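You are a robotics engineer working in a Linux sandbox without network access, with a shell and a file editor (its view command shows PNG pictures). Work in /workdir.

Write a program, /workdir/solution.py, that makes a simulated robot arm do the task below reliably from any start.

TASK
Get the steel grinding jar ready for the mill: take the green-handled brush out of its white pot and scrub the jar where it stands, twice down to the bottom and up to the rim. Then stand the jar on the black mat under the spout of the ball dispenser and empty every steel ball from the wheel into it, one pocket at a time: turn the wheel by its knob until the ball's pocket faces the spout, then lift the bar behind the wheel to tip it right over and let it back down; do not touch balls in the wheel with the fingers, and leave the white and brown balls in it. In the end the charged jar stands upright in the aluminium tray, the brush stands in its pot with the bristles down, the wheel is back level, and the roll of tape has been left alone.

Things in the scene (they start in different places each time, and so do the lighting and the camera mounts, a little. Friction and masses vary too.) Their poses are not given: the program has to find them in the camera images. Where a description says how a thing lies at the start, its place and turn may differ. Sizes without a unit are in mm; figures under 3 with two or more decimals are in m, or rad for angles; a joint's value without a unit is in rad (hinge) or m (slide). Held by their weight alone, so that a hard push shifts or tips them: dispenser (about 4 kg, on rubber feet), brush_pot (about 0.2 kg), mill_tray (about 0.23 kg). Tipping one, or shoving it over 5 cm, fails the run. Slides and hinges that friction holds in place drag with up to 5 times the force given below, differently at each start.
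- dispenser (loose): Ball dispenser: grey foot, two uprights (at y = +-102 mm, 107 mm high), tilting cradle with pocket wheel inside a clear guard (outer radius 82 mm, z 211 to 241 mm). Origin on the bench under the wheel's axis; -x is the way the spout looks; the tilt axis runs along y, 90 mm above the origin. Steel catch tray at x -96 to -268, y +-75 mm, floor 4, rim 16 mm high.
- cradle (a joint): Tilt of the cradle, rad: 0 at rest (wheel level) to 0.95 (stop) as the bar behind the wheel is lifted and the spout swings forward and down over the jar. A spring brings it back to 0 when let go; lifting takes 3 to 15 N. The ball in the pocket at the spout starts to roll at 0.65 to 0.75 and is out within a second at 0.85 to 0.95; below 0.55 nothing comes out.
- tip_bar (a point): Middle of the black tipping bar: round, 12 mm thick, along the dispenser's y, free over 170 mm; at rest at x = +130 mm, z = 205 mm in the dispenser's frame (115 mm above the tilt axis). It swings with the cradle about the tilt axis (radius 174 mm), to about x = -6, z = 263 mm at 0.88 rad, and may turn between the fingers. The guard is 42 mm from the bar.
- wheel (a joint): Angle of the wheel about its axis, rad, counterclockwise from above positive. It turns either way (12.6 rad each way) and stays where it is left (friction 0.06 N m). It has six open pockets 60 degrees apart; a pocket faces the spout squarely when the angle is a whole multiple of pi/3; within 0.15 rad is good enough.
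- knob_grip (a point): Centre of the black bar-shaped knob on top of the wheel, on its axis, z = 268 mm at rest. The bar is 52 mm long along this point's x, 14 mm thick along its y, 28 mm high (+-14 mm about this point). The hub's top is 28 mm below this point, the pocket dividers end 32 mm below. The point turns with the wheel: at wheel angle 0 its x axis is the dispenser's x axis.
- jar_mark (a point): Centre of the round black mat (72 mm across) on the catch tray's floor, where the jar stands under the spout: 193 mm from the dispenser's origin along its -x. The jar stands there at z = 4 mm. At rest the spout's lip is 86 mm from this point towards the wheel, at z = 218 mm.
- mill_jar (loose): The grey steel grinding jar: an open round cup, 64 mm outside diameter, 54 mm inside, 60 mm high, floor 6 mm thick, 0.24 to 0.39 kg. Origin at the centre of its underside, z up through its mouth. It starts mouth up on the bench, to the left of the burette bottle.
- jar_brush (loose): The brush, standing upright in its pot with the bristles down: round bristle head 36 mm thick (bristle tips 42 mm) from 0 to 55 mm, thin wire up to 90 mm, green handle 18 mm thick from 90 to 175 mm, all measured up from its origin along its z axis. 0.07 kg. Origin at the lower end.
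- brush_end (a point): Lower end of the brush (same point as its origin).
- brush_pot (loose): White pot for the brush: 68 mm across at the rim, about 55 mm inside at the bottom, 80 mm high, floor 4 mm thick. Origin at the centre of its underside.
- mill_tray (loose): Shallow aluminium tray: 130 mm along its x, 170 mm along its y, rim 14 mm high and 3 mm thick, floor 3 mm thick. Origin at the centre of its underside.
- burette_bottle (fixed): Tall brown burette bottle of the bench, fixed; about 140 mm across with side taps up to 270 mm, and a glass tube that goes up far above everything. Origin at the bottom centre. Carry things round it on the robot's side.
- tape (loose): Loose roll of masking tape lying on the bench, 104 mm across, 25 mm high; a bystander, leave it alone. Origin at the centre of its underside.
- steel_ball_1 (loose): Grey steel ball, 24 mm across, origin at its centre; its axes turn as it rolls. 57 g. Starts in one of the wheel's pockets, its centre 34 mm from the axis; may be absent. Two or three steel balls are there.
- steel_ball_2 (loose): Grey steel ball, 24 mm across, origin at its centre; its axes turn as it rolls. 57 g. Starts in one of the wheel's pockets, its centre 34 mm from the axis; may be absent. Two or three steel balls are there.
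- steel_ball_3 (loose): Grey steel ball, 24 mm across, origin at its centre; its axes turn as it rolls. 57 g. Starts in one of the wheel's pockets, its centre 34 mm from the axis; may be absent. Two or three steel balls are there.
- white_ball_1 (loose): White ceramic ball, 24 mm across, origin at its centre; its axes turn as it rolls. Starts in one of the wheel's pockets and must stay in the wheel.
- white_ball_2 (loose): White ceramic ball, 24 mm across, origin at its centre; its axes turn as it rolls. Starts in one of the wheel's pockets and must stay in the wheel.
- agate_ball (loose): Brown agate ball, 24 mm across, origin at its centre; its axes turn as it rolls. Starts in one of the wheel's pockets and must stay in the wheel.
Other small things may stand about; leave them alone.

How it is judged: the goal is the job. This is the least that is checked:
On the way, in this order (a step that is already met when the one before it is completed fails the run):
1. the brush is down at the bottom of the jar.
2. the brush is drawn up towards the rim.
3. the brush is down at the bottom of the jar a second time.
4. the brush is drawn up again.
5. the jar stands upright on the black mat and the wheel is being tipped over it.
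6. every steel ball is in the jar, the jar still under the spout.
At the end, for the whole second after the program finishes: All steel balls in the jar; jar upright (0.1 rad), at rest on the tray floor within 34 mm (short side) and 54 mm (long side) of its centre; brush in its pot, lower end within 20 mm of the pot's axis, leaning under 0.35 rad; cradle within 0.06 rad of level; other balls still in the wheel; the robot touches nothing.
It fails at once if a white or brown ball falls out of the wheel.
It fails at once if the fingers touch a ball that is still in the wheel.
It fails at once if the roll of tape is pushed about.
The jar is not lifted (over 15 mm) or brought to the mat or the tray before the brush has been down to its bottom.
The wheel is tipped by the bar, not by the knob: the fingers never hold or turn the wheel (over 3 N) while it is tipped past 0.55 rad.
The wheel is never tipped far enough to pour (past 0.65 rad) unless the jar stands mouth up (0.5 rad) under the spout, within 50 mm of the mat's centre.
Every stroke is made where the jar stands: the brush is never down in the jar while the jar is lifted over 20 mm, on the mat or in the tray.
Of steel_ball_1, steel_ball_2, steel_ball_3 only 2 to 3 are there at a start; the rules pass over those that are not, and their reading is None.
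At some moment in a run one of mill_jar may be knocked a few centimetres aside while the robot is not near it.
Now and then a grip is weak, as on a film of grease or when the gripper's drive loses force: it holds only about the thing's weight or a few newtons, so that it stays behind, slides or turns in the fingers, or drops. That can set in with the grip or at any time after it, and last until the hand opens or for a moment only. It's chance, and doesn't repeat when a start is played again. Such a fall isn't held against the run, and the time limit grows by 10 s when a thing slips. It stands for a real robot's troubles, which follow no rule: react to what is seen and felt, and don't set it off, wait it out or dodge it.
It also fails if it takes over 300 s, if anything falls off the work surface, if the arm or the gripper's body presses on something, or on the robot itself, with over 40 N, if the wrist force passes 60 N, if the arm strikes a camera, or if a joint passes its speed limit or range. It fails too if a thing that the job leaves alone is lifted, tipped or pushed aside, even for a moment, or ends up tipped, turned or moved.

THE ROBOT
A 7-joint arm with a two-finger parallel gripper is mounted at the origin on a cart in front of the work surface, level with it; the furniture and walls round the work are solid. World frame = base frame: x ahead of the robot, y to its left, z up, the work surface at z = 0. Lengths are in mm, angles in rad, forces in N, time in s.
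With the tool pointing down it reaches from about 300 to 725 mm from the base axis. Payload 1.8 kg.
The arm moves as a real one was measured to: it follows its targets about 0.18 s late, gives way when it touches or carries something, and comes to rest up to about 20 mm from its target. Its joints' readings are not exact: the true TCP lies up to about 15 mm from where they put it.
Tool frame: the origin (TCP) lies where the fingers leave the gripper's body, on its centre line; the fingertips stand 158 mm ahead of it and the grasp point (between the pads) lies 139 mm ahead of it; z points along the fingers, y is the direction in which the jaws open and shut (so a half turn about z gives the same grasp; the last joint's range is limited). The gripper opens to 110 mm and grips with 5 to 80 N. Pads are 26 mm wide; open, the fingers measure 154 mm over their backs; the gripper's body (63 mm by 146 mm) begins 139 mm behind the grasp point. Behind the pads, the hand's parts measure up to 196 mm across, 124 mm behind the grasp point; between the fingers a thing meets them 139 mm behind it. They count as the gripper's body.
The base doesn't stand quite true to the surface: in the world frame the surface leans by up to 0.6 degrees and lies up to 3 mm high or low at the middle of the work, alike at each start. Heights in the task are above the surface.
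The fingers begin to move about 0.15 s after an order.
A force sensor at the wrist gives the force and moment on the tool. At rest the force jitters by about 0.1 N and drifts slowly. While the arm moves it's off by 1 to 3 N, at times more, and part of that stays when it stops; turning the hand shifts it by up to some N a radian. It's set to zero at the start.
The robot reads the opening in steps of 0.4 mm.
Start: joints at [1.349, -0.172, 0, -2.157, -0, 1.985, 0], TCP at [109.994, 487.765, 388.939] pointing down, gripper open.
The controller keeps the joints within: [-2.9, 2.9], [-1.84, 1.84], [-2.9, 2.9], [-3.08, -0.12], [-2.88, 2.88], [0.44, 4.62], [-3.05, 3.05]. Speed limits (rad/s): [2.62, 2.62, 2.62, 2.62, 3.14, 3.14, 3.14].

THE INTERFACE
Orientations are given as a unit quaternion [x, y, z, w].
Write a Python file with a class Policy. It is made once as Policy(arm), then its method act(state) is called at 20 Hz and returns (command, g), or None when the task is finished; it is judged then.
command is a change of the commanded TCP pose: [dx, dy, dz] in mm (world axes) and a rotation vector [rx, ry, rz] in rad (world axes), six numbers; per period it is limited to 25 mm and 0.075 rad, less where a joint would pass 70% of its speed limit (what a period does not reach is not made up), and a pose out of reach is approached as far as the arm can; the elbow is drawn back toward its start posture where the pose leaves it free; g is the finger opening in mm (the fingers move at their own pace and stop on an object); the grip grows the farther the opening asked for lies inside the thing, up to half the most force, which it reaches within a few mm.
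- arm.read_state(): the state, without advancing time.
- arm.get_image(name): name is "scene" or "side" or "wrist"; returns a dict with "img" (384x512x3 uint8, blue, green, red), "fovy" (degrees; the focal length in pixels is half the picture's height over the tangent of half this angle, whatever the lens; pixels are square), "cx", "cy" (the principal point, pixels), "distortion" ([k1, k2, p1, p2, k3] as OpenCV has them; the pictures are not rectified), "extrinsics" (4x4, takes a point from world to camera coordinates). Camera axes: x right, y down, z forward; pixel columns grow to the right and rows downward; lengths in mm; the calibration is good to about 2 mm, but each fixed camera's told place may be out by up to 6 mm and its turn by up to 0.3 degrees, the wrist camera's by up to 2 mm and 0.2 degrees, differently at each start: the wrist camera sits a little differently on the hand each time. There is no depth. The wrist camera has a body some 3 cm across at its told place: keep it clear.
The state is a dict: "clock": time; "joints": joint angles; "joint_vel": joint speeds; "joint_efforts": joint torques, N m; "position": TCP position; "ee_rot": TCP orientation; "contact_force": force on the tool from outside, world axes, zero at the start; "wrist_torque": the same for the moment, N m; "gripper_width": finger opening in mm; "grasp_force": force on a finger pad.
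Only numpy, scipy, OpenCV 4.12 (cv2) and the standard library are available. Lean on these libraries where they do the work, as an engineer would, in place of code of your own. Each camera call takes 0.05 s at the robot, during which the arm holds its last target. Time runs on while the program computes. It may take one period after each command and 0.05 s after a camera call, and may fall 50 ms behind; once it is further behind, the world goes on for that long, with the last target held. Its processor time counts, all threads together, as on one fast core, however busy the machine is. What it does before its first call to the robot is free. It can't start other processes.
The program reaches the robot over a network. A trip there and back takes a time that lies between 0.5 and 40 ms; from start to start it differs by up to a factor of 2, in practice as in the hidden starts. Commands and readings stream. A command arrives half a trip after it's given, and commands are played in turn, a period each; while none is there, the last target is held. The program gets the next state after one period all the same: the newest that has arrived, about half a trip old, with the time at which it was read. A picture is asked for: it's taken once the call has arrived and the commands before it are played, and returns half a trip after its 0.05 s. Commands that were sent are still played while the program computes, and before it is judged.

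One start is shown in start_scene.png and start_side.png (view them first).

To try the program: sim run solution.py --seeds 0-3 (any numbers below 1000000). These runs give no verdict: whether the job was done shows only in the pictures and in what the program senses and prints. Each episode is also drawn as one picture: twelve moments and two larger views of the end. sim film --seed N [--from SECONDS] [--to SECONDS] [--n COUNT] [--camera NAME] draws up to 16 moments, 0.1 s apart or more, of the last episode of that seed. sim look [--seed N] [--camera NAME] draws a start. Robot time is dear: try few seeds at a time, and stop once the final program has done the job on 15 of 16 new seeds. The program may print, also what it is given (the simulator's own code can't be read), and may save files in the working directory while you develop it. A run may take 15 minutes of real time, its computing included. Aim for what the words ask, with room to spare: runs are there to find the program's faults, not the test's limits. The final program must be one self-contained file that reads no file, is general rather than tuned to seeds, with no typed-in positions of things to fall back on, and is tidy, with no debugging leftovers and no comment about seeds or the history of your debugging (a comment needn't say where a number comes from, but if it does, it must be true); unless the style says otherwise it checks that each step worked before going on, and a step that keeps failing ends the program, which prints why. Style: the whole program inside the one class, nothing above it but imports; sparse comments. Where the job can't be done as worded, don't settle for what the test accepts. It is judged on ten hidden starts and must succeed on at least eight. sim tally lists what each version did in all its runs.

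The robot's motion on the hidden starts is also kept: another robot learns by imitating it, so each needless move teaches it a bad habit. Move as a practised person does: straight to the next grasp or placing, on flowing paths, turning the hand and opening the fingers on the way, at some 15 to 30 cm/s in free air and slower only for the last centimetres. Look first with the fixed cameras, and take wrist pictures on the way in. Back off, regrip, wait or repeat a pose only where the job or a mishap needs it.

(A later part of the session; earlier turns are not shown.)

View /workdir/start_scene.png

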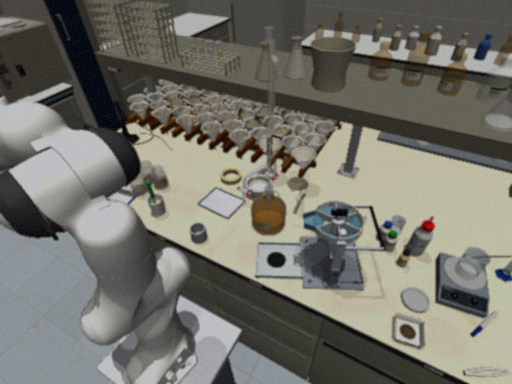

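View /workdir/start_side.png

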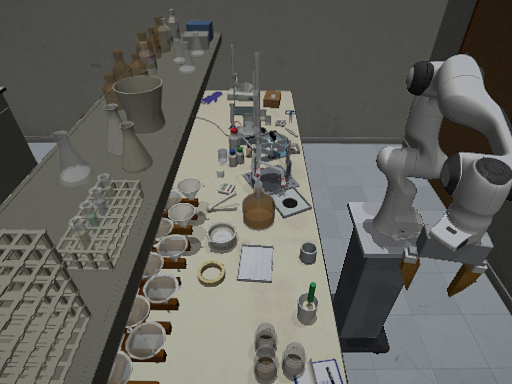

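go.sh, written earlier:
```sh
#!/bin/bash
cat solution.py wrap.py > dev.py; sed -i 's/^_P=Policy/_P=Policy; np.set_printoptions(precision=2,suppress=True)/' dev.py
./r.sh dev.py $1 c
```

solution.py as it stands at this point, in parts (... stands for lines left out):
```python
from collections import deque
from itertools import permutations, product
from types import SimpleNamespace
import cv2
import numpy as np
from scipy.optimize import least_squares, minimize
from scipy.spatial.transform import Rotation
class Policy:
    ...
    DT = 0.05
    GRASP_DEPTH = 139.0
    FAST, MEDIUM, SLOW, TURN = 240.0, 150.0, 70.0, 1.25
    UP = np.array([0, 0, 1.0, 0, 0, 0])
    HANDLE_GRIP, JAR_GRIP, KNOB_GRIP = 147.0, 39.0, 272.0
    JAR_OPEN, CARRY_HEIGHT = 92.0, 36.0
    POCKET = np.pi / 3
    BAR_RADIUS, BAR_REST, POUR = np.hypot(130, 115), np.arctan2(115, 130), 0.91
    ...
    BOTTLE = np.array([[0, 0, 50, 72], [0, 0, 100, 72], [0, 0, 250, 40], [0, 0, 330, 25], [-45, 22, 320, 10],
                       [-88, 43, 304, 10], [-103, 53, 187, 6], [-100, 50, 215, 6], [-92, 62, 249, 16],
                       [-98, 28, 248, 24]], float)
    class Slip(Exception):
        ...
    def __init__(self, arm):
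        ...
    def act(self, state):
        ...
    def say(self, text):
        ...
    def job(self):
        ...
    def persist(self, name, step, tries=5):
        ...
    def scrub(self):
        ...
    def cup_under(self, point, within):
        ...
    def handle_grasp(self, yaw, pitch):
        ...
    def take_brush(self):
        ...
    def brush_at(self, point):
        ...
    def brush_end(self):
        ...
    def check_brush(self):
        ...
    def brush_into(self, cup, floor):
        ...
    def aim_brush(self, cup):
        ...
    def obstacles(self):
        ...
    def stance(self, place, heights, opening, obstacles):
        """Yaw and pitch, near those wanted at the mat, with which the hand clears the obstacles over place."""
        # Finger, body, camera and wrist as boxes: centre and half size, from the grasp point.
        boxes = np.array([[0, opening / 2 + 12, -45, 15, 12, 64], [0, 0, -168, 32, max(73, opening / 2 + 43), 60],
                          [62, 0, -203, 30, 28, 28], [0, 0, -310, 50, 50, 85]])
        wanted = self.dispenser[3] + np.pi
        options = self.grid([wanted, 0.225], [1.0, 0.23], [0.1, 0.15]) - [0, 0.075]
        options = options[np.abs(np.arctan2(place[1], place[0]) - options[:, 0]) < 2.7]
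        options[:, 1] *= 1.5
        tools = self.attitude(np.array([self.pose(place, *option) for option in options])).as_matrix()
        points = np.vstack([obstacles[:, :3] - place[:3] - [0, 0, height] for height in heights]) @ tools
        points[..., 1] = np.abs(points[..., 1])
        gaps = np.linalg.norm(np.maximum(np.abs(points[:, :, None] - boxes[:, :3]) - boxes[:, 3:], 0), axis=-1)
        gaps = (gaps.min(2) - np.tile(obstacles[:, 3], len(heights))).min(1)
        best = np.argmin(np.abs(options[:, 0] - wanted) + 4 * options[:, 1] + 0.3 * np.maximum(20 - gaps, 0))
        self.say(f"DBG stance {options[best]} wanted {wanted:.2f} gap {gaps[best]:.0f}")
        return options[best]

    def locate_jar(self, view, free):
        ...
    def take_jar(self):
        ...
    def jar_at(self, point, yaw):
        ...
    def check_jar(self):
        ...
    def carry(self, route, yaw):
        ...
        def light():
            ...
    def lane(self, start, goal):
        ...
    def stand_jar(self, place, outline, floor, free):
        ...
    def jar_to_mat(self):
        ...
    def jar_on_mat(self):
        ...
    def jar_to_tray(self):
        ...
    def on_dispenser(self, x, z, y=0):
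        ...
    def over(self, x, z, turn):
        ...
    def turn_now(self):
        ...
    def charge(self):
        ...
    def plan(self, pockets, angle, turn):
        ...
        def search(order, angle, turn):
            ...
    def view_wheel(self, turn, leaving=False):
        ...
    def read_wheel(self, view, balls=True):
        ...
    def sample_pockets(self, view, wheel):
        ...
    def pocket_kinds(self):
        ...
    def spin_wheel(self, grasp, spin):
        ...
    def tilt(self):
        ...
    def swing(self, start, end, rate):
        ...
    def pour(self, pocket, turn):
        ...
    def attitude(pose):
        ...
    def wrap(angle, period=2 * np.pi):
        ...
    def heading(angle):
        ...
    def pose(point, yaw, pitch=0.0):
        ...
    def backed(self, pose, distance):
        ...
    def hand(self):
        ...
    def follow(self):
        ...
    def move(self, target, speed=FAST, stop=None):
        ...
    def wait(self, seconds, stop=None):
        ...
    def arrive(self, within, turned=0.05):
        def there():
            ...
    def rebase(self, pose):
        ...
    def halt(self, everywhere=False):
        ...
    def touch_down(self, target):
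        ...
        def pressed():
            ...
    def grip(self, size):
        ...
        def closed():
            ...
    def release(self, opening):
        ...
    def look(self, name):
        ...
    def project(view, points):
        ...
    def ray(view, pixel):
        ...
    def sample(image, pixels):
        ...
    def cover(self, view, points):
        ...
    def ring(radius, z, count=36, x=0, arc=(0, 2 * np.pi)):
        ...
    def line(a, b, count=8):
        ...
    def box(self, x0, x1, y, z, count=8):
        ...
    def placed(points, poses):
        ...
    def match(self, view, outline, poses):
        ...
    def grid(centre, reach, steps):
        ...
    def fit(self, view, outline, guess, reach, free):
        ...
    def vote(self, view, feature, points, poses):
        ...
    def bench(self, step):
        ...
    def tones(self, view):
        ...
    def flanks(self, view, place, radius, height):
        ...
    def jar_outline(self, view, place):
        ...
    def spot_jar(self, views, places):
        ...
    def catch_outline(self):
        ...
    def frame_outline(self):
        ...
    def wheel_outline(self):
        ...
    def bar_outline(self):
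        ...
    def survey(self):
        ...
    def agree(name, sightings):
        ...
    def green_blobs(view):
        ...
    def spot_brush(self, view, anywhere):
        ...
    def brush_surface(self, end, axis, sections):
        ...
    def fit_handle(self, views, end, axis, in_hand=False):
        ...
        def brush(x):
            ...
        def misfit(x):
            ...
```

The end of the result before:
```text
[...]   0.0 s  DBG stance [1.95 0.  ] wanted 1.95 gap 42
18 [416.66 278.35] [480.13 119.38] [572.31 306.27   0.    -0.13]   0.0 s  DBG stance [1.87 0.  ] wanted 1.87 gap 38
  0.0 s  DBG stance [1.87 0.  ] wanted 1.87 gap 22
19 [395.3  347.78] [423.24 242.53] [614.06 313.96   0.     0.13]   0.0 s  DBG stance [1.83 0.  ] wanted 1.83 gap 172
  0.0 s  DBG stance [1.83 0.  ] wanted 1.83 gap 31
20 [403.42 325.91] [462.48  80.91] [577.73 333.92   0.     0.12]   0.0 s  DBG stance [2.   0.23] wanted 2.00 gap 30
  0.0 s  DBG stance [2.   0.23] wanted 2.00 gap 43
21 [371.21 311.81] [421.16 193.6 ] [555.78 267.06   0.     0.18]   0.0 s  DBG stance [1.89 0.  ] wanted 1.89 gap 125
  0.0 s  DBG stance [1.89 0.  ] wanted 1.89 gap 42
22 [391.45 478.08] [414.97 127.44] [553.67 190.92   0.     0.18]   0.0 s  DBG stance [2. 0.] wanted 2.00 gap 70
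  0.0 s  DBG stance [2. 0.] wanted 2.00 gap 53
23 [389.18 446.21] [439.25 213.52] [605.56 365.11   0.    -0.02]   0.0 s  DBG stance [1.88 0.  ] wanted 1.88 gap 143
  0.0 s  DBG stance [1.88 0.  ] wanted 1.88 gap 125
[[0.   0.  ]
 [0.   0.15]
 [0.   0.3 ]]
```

```bash
cd /workdir; python3 - <<'E'
s=open('solution.py').read()
s=s.replace('''        options = self.grid([wanted, 0.225], [1.0, 0.23], [0.1, 0.15]) - [0, 0.075]
''','''        options = np.array(list(product(wanted + np.linspace(-1, 1, 21), np.linspace(0, 0.45, 4))))
''').replace("        options[:, 1] *= 1.5\n","")
open('solution.py','w').write(s)
E
time ./go.sh 1,4
```

```text
seed 1: stopped at 191.03 s: the program stopped with an error, or used up its computing time (191.03 s, 0.1 s of it while the program computed)
  peaks (forces smoothed over 0.04 s; joint_speed as a share of its limit): {'wrist_N': 12.03, 'joint_speed': 0.38}
  printed:
      0.0 s  DBG stance [2.08 0.  ] wanted 2.08 gap 154
      2.1 s  DBG pot [ 9.44 -1.08  1.76  0.  ] 0.55
      2.1 s  DBG brush [ 3.57 -2.68  4.09] [-0.01 -0.    1.  ]
      4.5 s  DBG in hand [  1.68  -1.45 156.61] [-0.02 -0.01 -1.  ] slid 8.0
      6.3 s  DBG in hand [  1.37  -1.49 156.23] [-0.02 -0.01 -1.  ] slid 7.6
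      6.3 s  DBG jar [-3.77 -2.72  0.    0.  ] 0.28
      8.5 s  DBG touched False at -8.2 lateral [ 0.78 -0.41]
      8.5 s  DBG in hand [  1.37  -1.72 156.52] [-0.02 -0.   -1.  ] slid 7.9
      9.4 s  DBG in hand [  1.49  -1.45 156.32] [-0.02 -0.01 -1.  ] slid 7.7
     11.0 s  DBG touched False at -8.2 lateral [-0.07 -0.12]
     11.0 s  DBG in hand [  1.59  -1.56 156.36] [-0.02 -0.   -1.  ] slid 7.7
     11.9 s  DBG in hand [  1.42  -1.47 156.3 ] [-0.02 -0.01 -1.  ] slid 7.7
     13.5 s  DBG in hand [  1.37  -1.46 156.54] [-0.02 -0.01 -1.  ] slid 7.9
     15.7 s  DBG touched False at -7.7 lateral [ 0.7  -0.38]
     15.7 s  DBG in hand [  1.37  -1.62 156.31] [-0.02 -0.   -1.  ] slid 7.7
     16.5 s  DBG stance [2.08 0.  ] wanted 2.08 gap 136
     18.3 s  DBG jar [ 0.9  -3.16  0.34  0.  ] 0.62
     20.7 s  DBG jar in hand [-3.46  1.15  0.4   0.  ] 0.54
     22.8 s  DBG jar in hand [-3.64  1.86  0.65  0.  ] 0.56
     22.8 s  DBG target [ 3.4  -8.86  2.09  0.  ] 0.23
     24.0 s  DBG down True [ 3.03  1.2   0.72  0.   -0.   -0.  ]
     24.9 s  DBG on mat [-1.52  0.21] 0.46
     26.7 s  DBG wheel [-0.17  1.22  6.16 -0.02] -0.015 0.54
     26.7 s  DBG greys {0: -36, 1: -44, 2: -45}
     26.7 s  pockets: steel, steel, steel, unseen, white, white
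     28.0 s  DBG wheel [-0.51  1.83 -2.18 -0.  ] -0.018 0.49
     28.0 s  DBG greys {0: -36, 1: -44, 2: -45, 4: -121, 5: -121}
     28.0 s  DBG on mat [ 2.23 -7.9 ] 0.43
     28.0 s  DBG on mat [ 2.84 -7.84] 0.44
     28.0 s  the jar has been moved off the mat
     29.4 s  DBG stance [2.08 0.  ] wanted 2.08 gap 40
     30.9 s  DBG jar [0.91 5.   1.27 0.  ] 0.65
     33.3 s  DBG jar in hand [-3.32  1.46 -0.33  0.  ] 0.57
     33.4 s  DBG jar in hand [-3.65  1.49 -0.55  0.  ] 0.56
     33.4 s  DBG target [-5.84 -4.26  1.27  0.  ] 0.36
     34.6 s  DBG down True [ 0.31  1.16 -1.51 -0.01  0.    0.  ]
     35.5 s  DBG on mat [-4.6   0.16] 0.44
     38.0 s  DBG wheel [0.36 0.41 1.14 0.  ] -0.018 0.52
     38.0 s  DBG greys {0: -36, 1: -44, 2: -45, 4: -121, 5: -120}
     38.0 s  pockets: steel, steel, steel, agate, white, white
     38.6 s  DBG wheel [ 0.47  0.23 -0.57  0.  ] -0.015 0.53
     38.6 s  DBG greys {0: -37, 1: -44, 2: -45, 4: -121, 5: -119}
     38.6 s  DBG on mat [-5.88 -6.96] 0.38
     38.6 s  DBG on mat [-8.51 -2.14] 0.40
     38.6 s  the jar has been moved off the mat
     40.0 s  DBG stance [2.08 0.  ] wanted 2.08 gap 49
     41.4 s  DBG jar [9.79 0.27 0.18 0.  ] 0.62
     43.9 s  DBG jar in hand [-3.26  1.49  0.26  0.  ] 0.54
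     44.0 s  DBG jar in hand [-3.4   1.43  0.36  0.  ] 0.55
     44.0 s  DBG target [ 0.47 -1.04  0.18  0.  ] 0.34
     45.1 s  DBG down True [ 0.37 -0.34  0.29 -0.    0.    0.  ]
     46.0 s  DBG on mat [-3.48  0.25] 0.42
     48.5 s  DBG wheel [-0.3  -0.44  1.12 -0.  ] -0.017 0.53
     48.5 s  DBG greys {0: -36, 1: -44, 2: -45, 4: -121, 5: -119}
     48.5 s  pockets: steel, steel, steel, agate, white, white
     49.1 s  DBG wheel [ 0.4   0.33 -1.08  0.  ] -0.015 0.52
     49.1 s  DBG greys {0: -37, 1: -44, 2: -45, 4: -121, 5: -119}
     49.1 s  DBG on mat [-30.34  29.82] 0.30
     49.1 s  DBG on mat [-27.65 -44.29] 0.31
     49.1 s  the jar has been moved off the mat
     50.5 s  DBG stance [2.08 0.  ] wanted 2.08 gap 21
     52.0 s  DBG jar [2.38 6.07 0.7  0.  ] 0.65
     54.4 s  DBG jar in hand [ -2.78   0.44 -23.72   0.  ] 0.56
     54.6 s  standing the jar on the mat: it left the pads
     54.9 s  DBG stance [2.08 0.  ] wanted 2.08 gap 25
     55.2 s  DBG jar [ 1.11  4.45 -0.99  0.  ] 0.64
     57.6 s  DBG jar in hand [-1.77 -1.04  0.37  0.  ] 0.60
     58.3 s  DBG jar in hand [-1.72 -0.36  0.95  0.  ] 0.63
     58.3 s  DBG target [-0.28  0.55 -0.29  0.  ] 0.30
     59.5 s  DBG down True [ 0.79 -0.9   0.5  -0.    0.    0.  ]
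     60.4 s  DBG on mat [-5.77 -0.47] 0.42
     62.9 s  DBG wheel [-0.56 -0.12  0.62 -0.01] -0.021 0.54
     62.9 s  DBG greys {0: -37, 1: -44, 2: -45, 4: -121, 5: -119}
     62.9 s  pockets: steel, steel, steel, agate, white, white
     63.4 s  DBG wheel [ 0.38  0.24 -0.7   0.  ] -0.017 0.52
     63.4 s  DBG greys {0: -37, 1: -44, 2: -45, 4: -120, 5: -119}
     63.4 s  DBG on mat [-11.39  -4.68] 0.35
     63.4 s  DBG on mat [-6.61 -7.73] 0.35
     63.4 s  the jar has been moved off the mat
     64.8 s  DBG stance [2.08 0.  ] wanted 2.08 gap 43
     66.3 s  DBG jar [ 7.79  2.8  -0.45  0.  ] 0.59
     68.7 s  DBG jar in hand [-3.23  1.54  1.04  0.  ] 0.56
     68.8 s  DBG jar in hand [-3.44  1.74  0.98  0.  ] 0.58
     68.8 s  DBG target [-0.52  0.63 -0.45  0.  ] 0.38
     70.1 s  DBG down True [ 1.65 -0.77  0.85 -0.   -0.   -0.  ]
     71.0 s  DBG on mat [-6.37 -0.98] 0.45
     73.5 s  DBG wheel [-0.28 -0.28  1.22 -0.  ] -0.019 0.53
     73.5 s  DBG greys {0: -37, 1: -44, 2: -45, 4: -121, 5: -119}
     73.5 s  pockets: steel, steel, steel, agate, white, white
     74.0 s  DBG wheel [ 0.38  0.33 -0.82  0.  ] -0.017 0.53
     74.0 s  DBG greys {0: -37, 1: -44, 2: -45, 4: -120, 5: -119}
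     74.0 s  DBG on mat [-6.66 -7.13] 0.38
     74.0 s  DBG on mat [-5.11 -7.04] 0.36
     74.0 s  the jar has been moved off the mat
     75.4 s  DBG stance [2.08 0.  ] wanted 2.08 gap 44
     76.9 s  DBG jar [ 7.47  2.42 -0.37  0.  ] 0.61
     79.3 s  DBG jar in hand [-3.1   1.65  0.82  0.  ] 0.53
     79.4 s  DBG jar in hand [-3.14  1.81  1.16  0.  ] 0.57
     79.4 s  DBG target [ 0.39 -0.28 -0.37  0.  ] 0.35
     80.7 s  DBG down True [ 1.51 -0.92  1.03 -0.   -0.   -0.  ]
     81.6 s  DBG on mat [-7.48 -2.  ] 0.41
     84.1 s  DBG wheel [-0.39 -0.33  1.1  -0.  ] -0.018 0.54
     84.1 s  DBG greys {0: -37, 1: -44, 2: -45, 4: -121, 5: -119}
     84.1 s  pockets: steel, steel, steel, agate, white, white
     84.6 s  DBG wheel [ 0.26  0.24 -1.43  0.  ] -0.018 0.52
     84.6 s  DBG greys {0: -37, 1: -44, 2: -45, 4: -120, 5: -119}
     84.6 s  DBG on mat [-6.73 -6.48] 0.36
     84.6 s  DBG on mat [-5.33 -7.4 ] 0.35
     84.6 s  the jar has been moved off the mat
     86.0 s  DBG stance [2.08 0.  ] wanted 2.08 gap 43
     87.5 s  DBG jar [6.95 3.   1.5  0.  ] 0.60
     89.9 s  DBG jar in hand [-2.9   1.19 -0.93  0.  ] 0.53
     90.0 s  DBG jar in hand [-3.27  1.66  0.52  0.  ] 0.56
     90.0 s  DBG target [-0.22  0.2   1.5   0.  ] 0.36
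     91.3 s  DBG down True [ 1.47 -0.94  0.41 -0.   -0.   -0.  ]
     92.2 s  DBG on mat [-4.13  0.63] 0.43
     94.7 s  DBG wheel [-0.22 -0.41  0.88 -0.  ] -0.021 0.54
     94.7 s  DBG greys {0: -37, 1: -44, 2: -45, 5: -119}
     94.7 s  pockets: steel, steel, steel, agate, white, white
     95.2 s  DBG wheel [ 0.24  0.54 -0.74  0.  ] -0.020 0.53
     95.2 s  DBG greys {0: -36, 1: -44, 2: -45, 4: -120, 5: -119}
     95.2 s  DBG on mat [-6.22 -7.18] 0.39
     95.2 s  DBG on mat [-5.68 -7.65] 0.35
     95.2 s  the jar has been moved off the mat
     96.6 s  DBG stance [2.08 0.  ] wanted 2.08 gap 43
     98.0 s  DBG jar [ 8.76  2.51 -3.71  0.  ] 0.62
    100.5 s  DBG jar in hand [-3.11  2.09  2.79  0.  ] 0.53
    100.6 s  DBG jar in hand [-3.89  2.43  3.49  0.  ] 0.56
    100.6 s  DBG target [ 0.77  0.13 -3.71  0.  ] 0.39
    101.7 s  DBG down True [ 0.49 -0.56  3.45 -0.    0.    0.  ]
    102.6 s  DBG on mat [-5.88 -1.09] 0.45
    105.2 s  DBG wheel [-0.27 -0.36  0.72  0.  ] -0.019 0.53
    105.2 s  DBG greys {0: -37, 1: -44, 2: -45, 5: -119}
    105.2 s  pockets: steel, steel, steel, agate, white, white
    105.7 s  DBG wheel [ 0.35  0.27 -0.44  0.  ] -0.018 0.52
    105.7 s  DBG greys {0: -37, 1: -44, 2: -45, 5: -119}
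    105.7 s  DBG on mat [-6.1  -7.34] 0.39
    105.7 s  DBG on mat [-5.48 -6.98] 0.35
    105.7 s  the jar has been moved off the mat
    107.1 s  DBG stance [2.08 0.  ] wanted 2.08 gap 44
    108.5 s  DBG jar [7.74 2.46 1.28 0.  ] 0.61
    111.0 s  DBG jar in hand [-2.94  1.44  1.39  0.  ] 0.53
    111.1 s  DBG jar in hand [-3.55  2.03  2.34  0.  ] 0.56
    111.1 s  DBG target [-0.22  0.22  1.28  0.  ] 0.37
    112.2 s  DBG down True [ 0.02 -0.43  2.3  -0.    0.    0.  ]
    113.1 s  DBG on mat [-7.1  -1.41] 0.42
    115.6 s  DBG wheel [-0.28 -0.38  0.77 -0.  ] -0.021 0.54
    115.6 s  DBG greys {0: -36, 1: -44, 2: -45, 5: -119}
    115.6 s  pockets: steel, steel, steel, agate, white, white
    116.2 s  DBG wheel [ 0.34  0.37 -0.87  0.01] -0.015 0.52
    116.2 s  DBG greys {0: -37, 1: -44, 2: -45, 5: -119}
    116.2 s  DBG on mat [-6.18 -7.48] 0.38
    116.2 s  DBG on mat [-5.06 -7.23] 0.36
    116.2 s  the jar has been moved off the mat
    117.6 s  DBG stance [2.08 0.  ] wanted 2.08 gap 44
    119.0 s  DBG jar [7.12 2.6  0.55 0.  ] 0.61Traceback (most recent call last):
      File "/workdir/dev.py", line 1005, in act
        pickle.dump((s._log,s._ims),open(f'd/p_{tag}.pkl','wb'))
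        ~~~~~~~~~~~^^^^^^^^^^^^^^^^^^^^^^^^^^^^^^^^^^^^^^^^^^^^^
    OSError: [Errno 27] File too large
    
    121.5 s  DBG jar in hand [-3.03  1.61  0.93  0.  ] 0.53
    121.6 s  DBG jar in hand [-3.44  1.95  1.63  0.  ] 0.57
    121.6 s  DBG target [-0.44 -0.49  0.55  0.  ] 0.36
    122.7 s  DBG down True [ 0.61 -0.67  1.61 -0.    0.    0.  ]
    123.6 s  DBG on mat [-6.2  -0.94] 0.43
    126.1 s  DBG wheel [-0.47 -0.32  0.82 -0.  ] -0.018 0.53
    126.1 s  DBG greys {0: -36, 1: -44, 2: -45, 5: -119}
    126.1 s  pockets: steel, steel, steel, agate, white, white
    126.7 s  DBG wheel [ 0.41  0.49 -1.02 -0.  ] -0.019 0.53
    126.7 s  DBG greys {0: -37, 1: -44, 2: -45, 5: -119}
    126.7 s  DBG on mat [-8.1  -6.92] 0.37
    126.7 s  DBG on mat [-5.92 -7.7 ] 0.35
    126.7 s  the jar has been moved off the mat
    128.1 s  DBG stance [2.08 0.  ] wanted 2.08 gap 43
    129.5 s  DBG jar [7.43 3.11 1.66 0.  ] 0.61
    132.0 s  DBG jar in hand [-3.2   1.27 -0.45  0.  ] 0.52
    132.1 s  DBG jar in hand [-3.04  1.62 -0.2   0.  ] 0.55
    132.1 s  DBG target [-0.13  0.09  1.66  0.  ] 0.36
    133.2 s  DBG down True [-0.18 -0.36 -0.3  -0.    0.    0.  ]
    134.1 s  DBG on mat [-4.84 -0.  ] 0.42
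    136.6 s  DBG wheel [-0.28 -0.54  0.59 -0.  ] -0.021 0.53
    136.6 s  DBG greys {0: -37, 1: -44, 2: -45, 5: -119}
    136.6 s  pockets: steel, steel, steel, agate, white, white
    137.2 s  DBG wheel [ 0.28  0.33 -0.82  0.  ] -0.016 0.52
    137.2 s  DBG greys {0: -37, 1: -44, 2: -45, 5: -119}
    137.2 s  DBG on mat [-11.94  -4.39] 0.37
    137.2 s  DBG on mat [-7.1  -7.76] 0.35
    137.2 s  the jar has been moved off the mat
    138.6 s  DBG stance [2.08 0.  ] wanted 2.08 gap 44
    140.0 s  DBG jar [ 8.74  3.07 -2.89  0.  ] 0.61
    142.5 s  DBG jar in hand [-3.44  1.99  3.29  0.  ] 0.53
    142.6 s  DBG jar in hand [-3.74  2.23  3.13  0.  ] 0.56
    142.6 s  DBG target [ 0.35  0.13 -2.89  0.  ] 0.37
    143.7 s  DBG down True [ 0.73 -0.67  3.09 -0.    0.    0.  ]
    144.6 s  DBG on mat [-4.43  0.12] 0.43
    147.1 s  DBG wheel [-0.27 -0.27  1.22 -0.  ] -0.020 0.53
    147.1 s  DBG greys {0: -37, 1: -44, 2: -45, 5: -119}
    147.1 s  pockets: steel, steel, steel, agate, white, white
    147.6 s  DBG wheel [ 0.3   0.44 -0.87  0.  ] -0.019 0.52
    147.6 s  DBG greys {0: -37, 1: -44, 2: -45, 5: -119}
    147.6 s  DBG on mat [-11.38  -4.17] 0.37
    147.6 s  DBG on mat [-5.64 -7.14] 0.35
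    147.6 s  the jar has been moved off the mat
    149.0 s  DBG stance [2.08 0.  ] wanted 2.08 gap 44
    150.5 s  DBG jar [ 8.32  2.19 -0.46  0.  ] 0.61
    152.9 s  DBG jar in hand [-2.99  1.95  2.8   0.  ] 0.51
    153.1 s  DBG jar in hand [-3.82  2.32  3.59  0.  ] 0.56
    153.1 s  DBG target [ 0.68  0.16 -0.46  0.  ] 0.38
    154.2 s  DBG down True [ 0.65 -0.63  3.56 -0.    0.    0.  ]
    155.1 s  DBG on mat [-5.2  -2.47] 0.44
    157.6 s  DBG wheel [-0.33 -0.46  0.57 -0.  ] -0.020 0.54
    157.6 s  DBG greys {0: -37, 1: -44, 2: -45, 5: -119}
    157.6 s  pockets: steel, steel, steel, agate, white, white
    158.1 s  DBG wheel [ 0.35  0.26 -0.59  0.  ] -0.018 0.53
    158.1 s  DBG greys {0: -37, 1: -44, 2: -45, 5: -119}
    158.1 s  DBG on mat [-6.3  -7.21] 0.40
    158.1 s  DBG on mat [-5.49 -7.24] 0.36
    158.1 s  the jar has been moved off the mat
    159.5 s  DBG stance [2.08 0.  ] wanted 2.08 gap 43
    160.9 s  DBG jar [7.76 2.54 2.15 0.  ] 0.62
    163.4 s  DBG jar in hand [-3.03  1.61  0.92  0.  ] 0.53
    163.5 s  DBG jar in hand [-3.42  1.89  1.44  0.  ] 0.57
    163.5 s  DBG target [-1.03 -0.19  2.15  0.  ] 0.36
    164.8 s  DBG down True [ 1.5  -0.89  1.31 -0.   -0.   -0.  ]
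    165.7 s  DBG on mat [-6.3  -0.86] 0.41
    168.2 s  DBG wheel [-0.41 -0.25  0.82 -0.  ] -0.019 0.54
    168.2 s  DBG greys {0: -37, 1: -44, 2: -45, 5: -119}
    168.2 s  pockets: steel, steel, steel, agate, white, white
    168.7 s  DBG wheel [ 0.42  0.36 -0.74  0.  ] -0.019 0.53
    168.7 s  DBG greys {0: -37, 1: -44, 2: -45, 5: -119}
    168.7 s  DBG on mat [-7.11 -6.63] 0.38
    168.7 s  DBG on mat [-5.48 -7.69] 0.35
    168.7 s  the jar has been moved off the mat
    170.1 s  DBG stance [2.08 0.  ] wanted 2.08 gap 43
    171.6 s  DBG jar [7.85 3.09 0.67 0.  ] 0.60
    174.0 s  DBG jar in hand [-3.03  1.51  0.53  0.  ] 0.53
    174.1 s  DBG jar in hand [-3.16  1.62  0.23  0.  ] 0.57
    174.1 s  DBG target [0.14 0.23 0.67 0.  ] 0.37
    175.2 s  DBG down True [ 0.06 -0.36  0.2  -0.    0.    0.  ]
    176.1 s  DBG on mat [-4.22  0.5 ] 0.44
    178.6 s  DBG wheel [-0.26 -0.53  0.8  -0.  ] -0.020 0.54
    178.6 s  DBG greys {0: -37, 1: -44, 2: -45, 5: -119}
    178.6 s  pockets: steel, steel, steel, agate, white, white
    179.2 s  DBG wheel [ 0.23  0.46 -1.47  0.  ] -0.018 0.53
    179.2 s  DBG greys {0: -37, 1: -44, 2: -45, 5: -119}
    179.2 s  DBG on mat [-7.71 -7.7 ] 0.37
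    179.2 s  DBG on mat [-5.36 -0.41] 0.37
    180.5 s  DBG wheel [-0.24 -0.02  0.99 -0.  ] -0.021 0.53
    180.5 s  DBG greys {0: -37, 1: -44, 2: -44, 5: -119}
    180.5 s  pockets: steel, steel, steel, agate, white, white
    181.0 s  DBG wheel [ 0.06  0.22 -0.56  0.  ] -0.018 0.50
    181.0 s  DBG greys {0: -37, 1: -44, 2: -44, 5: -119}
    181.0 s  DBG on mat [-7.78 -7.81] 0.38
    181.0 s  DBG on mat [-7.36 -6.74] 0.36
    181.0 s  the jar has been moved off the mat
    182.4 s  DBG stance [2.08 0.  ] wanted 2.08 gap 45
    183.9 s  DBG jar [8.48 2.32 0.   0.  ] 0.60
    186.3 s  DBG jar in hand [-2.95  1.32 -0.41  0.  ] 0.55
    186.4 s  DBG jar in hand [-3.22  1.64  0.4   0.  ] 0.57
    186.4 s  DBG target [-0.21 -0.95  0.    0.  ] 0.35
    187.6 s  DBG down True [ 0.77 -0.75  0.36 -0.    0.    0.  ]
    188.5 s  DBG on mat [-4.67 -0.09] 0.43
    191.0 s  DBG wheel [-0.13 -0.44  1.2  -0.  ] -0.021 0.53
    191.0 s  giving up: the wheel is still not empty of steel balls
    TAG 23646592_2180
seed 4: ran (69.43 s, 0.09 s of it while the program computed)
  peaks (forces smoothed over 0.04 s; joint_speed as a share of its limit): {'wrist_N': 11.22, 'joint_speed': 0.42}
  printed:
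      0.0 s  DBG stance [1.66 0.  ] wanted 1.66 gap 87
      2.0 s  DBG pot [10.69 -3.65 -0.66  0.  ] 0.48
      2.0 s  DBG brush [1.52 1.09 4.05] [-0.01 -0.    1.  ]
      4.5 s  DBG in hand [  1.03  -1.33 153.05] [-0.02  0.   -1.  ] slid 5.0
      6.3 s  DBG in hand [  1.24  -1.35 153.1 ] [-0.02  0.   -1.  ] slid 5.0
      6.3 s  DBG jar [-2.26 -4.54  0.    0.  ] 0.29
      8.6 s  DBG touched True at -5.9 lateral [ 1.49 -0.3 ]
      9.4 s  DBG in hand [  1.31  -1.41 153.13] [-0.02  0.   -1.  ] slid 5.0
     10.8 s  DBG touched True at -5.9 lateral [0.36 0.16]
     11.6 s  DBG in hand [  1.35  -1.39 153.18] [-0.02  0.   -1.  ] slid 5.1
     13.3 s  DBG in hand [  1.31  -1.41 153.16] [-0.02  0.   -1.  ] slid 5.1
     15.5 s  DBG touched True at -5.2 lateral [0.84 0.36]
     16.2 s  DBG stance [1.66 0.  ] wanted 1.66 gap 66
     18.1 s  DBG jar [-0.96 -4.37  0.    0.  ] 0.62
     20.5 s  DBG jar in hand [-1.32  2.01  0.88  0.  ] 0.61
     22.9 s  DBG jar in hand [-1.19  3.25  1.49  0.  ] 0.63
     22.9 s  DBG target [ 1.57 -9.5  -0.66  0.  ] 0.26
     24.1 s  DBG down True [2.95 1.86 2.17 0.   0.   0.  ]
     25.0 s  DBG on mat [-3.73 -3.77] 0.52
     26.8 s  DBG wheel [-0.16 -2.11 -7.    0.01] 0.008 0.49
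     26.8 s  DBG greys {0: -69, 2: 16, 4: -65}
     26.8 s  pockets: white, agate, steel, unseen, white, empty
     31.7 s  DBG wheel [ 1.47  3.6  12.08 -0.01] -2.082 0.54
     31.7 s  DBG greys {0: -69, 4: -68}
     31.7 s  DBG on mat [-6.55 -2.7 ] 0.71
     32.9 s  DBG wheel [-0.12 -0.04  1.24 -0.  ] -2.082 0.54
     32.9 s  DBG greys {0: -69, 2: 9, 4: -69}
     32.9 s  pockets: white, agate, steel, unseen, white, empty
     33.5 s  DBG wheel [ 0.02  0.06 -0.48  0.01] -2.076 0.55
     33.5 s  DBG greys {2: 10, 4: -69}
     33.5 s  DBG on mat [-6.22 -2.69] 0.71
     34.3 s  DBG bar 129.0 0.87
     36.6 s  DBG on mat [-6.42 -2.39] 0.71
     38.3 s  DBG tilt 0.919
     42.5 s  DBG wheel [-1.66  0.92 -4.93  0.02] -2.051 0.46
     42.5 s  DBG greys {0: -68, 3: 15, 4: -69}
     42.5 s  pockets: white, agate, empty, steel, white, empty
     48.6 s  DBG wheel [ 1.78 -1.13  3.55 -0.03] -3.160 0.52
     48.6 s  DBG greys {0: -68, 3: 15, 4: -69}
     48.6 s  DBG on mat [-7.19 -1.63] 0.71
     49.4 s  DBG bar 129.0 0.85
     51.7 s  DBG on mat [-6.96 -1.25] 0.71
     53.5 s  DBG tilt 0.918
     57.5 s  DBG wheel [-1.62  0.02  0.61  0.01] -3.155 0.54
     57.5 s  DBG greys {0: -68, 4: -69}
     57.5 s  pockets: white, agate, empty, empty, white, empty
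     57.9 s  DBG stance [1.66 0.  ] wanted 1.66 gap 52
     59.3 s  DBG jar [9.95 1.92 5.34 0.  ] 0.58
     61.8 s  DBG jar in hand [-0.43  2.16 -4.99  0.  ] 0.59
     65.4 s  DBG jar in hand [-0.27  1.4  -5.35  0.  ] 0.59
     65.4 s  DBG target [14.07 -9.49  4.68 -0.02] 0.40
     67.0 s  DBG down True [ 1.58  1.19 -3.42 -0.   -0.   -0.  ]
     68.0 s  DBG jar [2.57 1.9  0.   0.  ] 0.59
     68.0 s  DBG in tray [2.45 2.05 3.  ]
     68.1 s  finished
    TAG 23443753_2181
seed 1 drawn, picture: /workdir/pics/film_64_1.png
seed 4 drawn, picture: /workdir/pics/film_64_4.png
2 run

real	5m14.474s
user	0m0.054s
sys	0m0.018s
```

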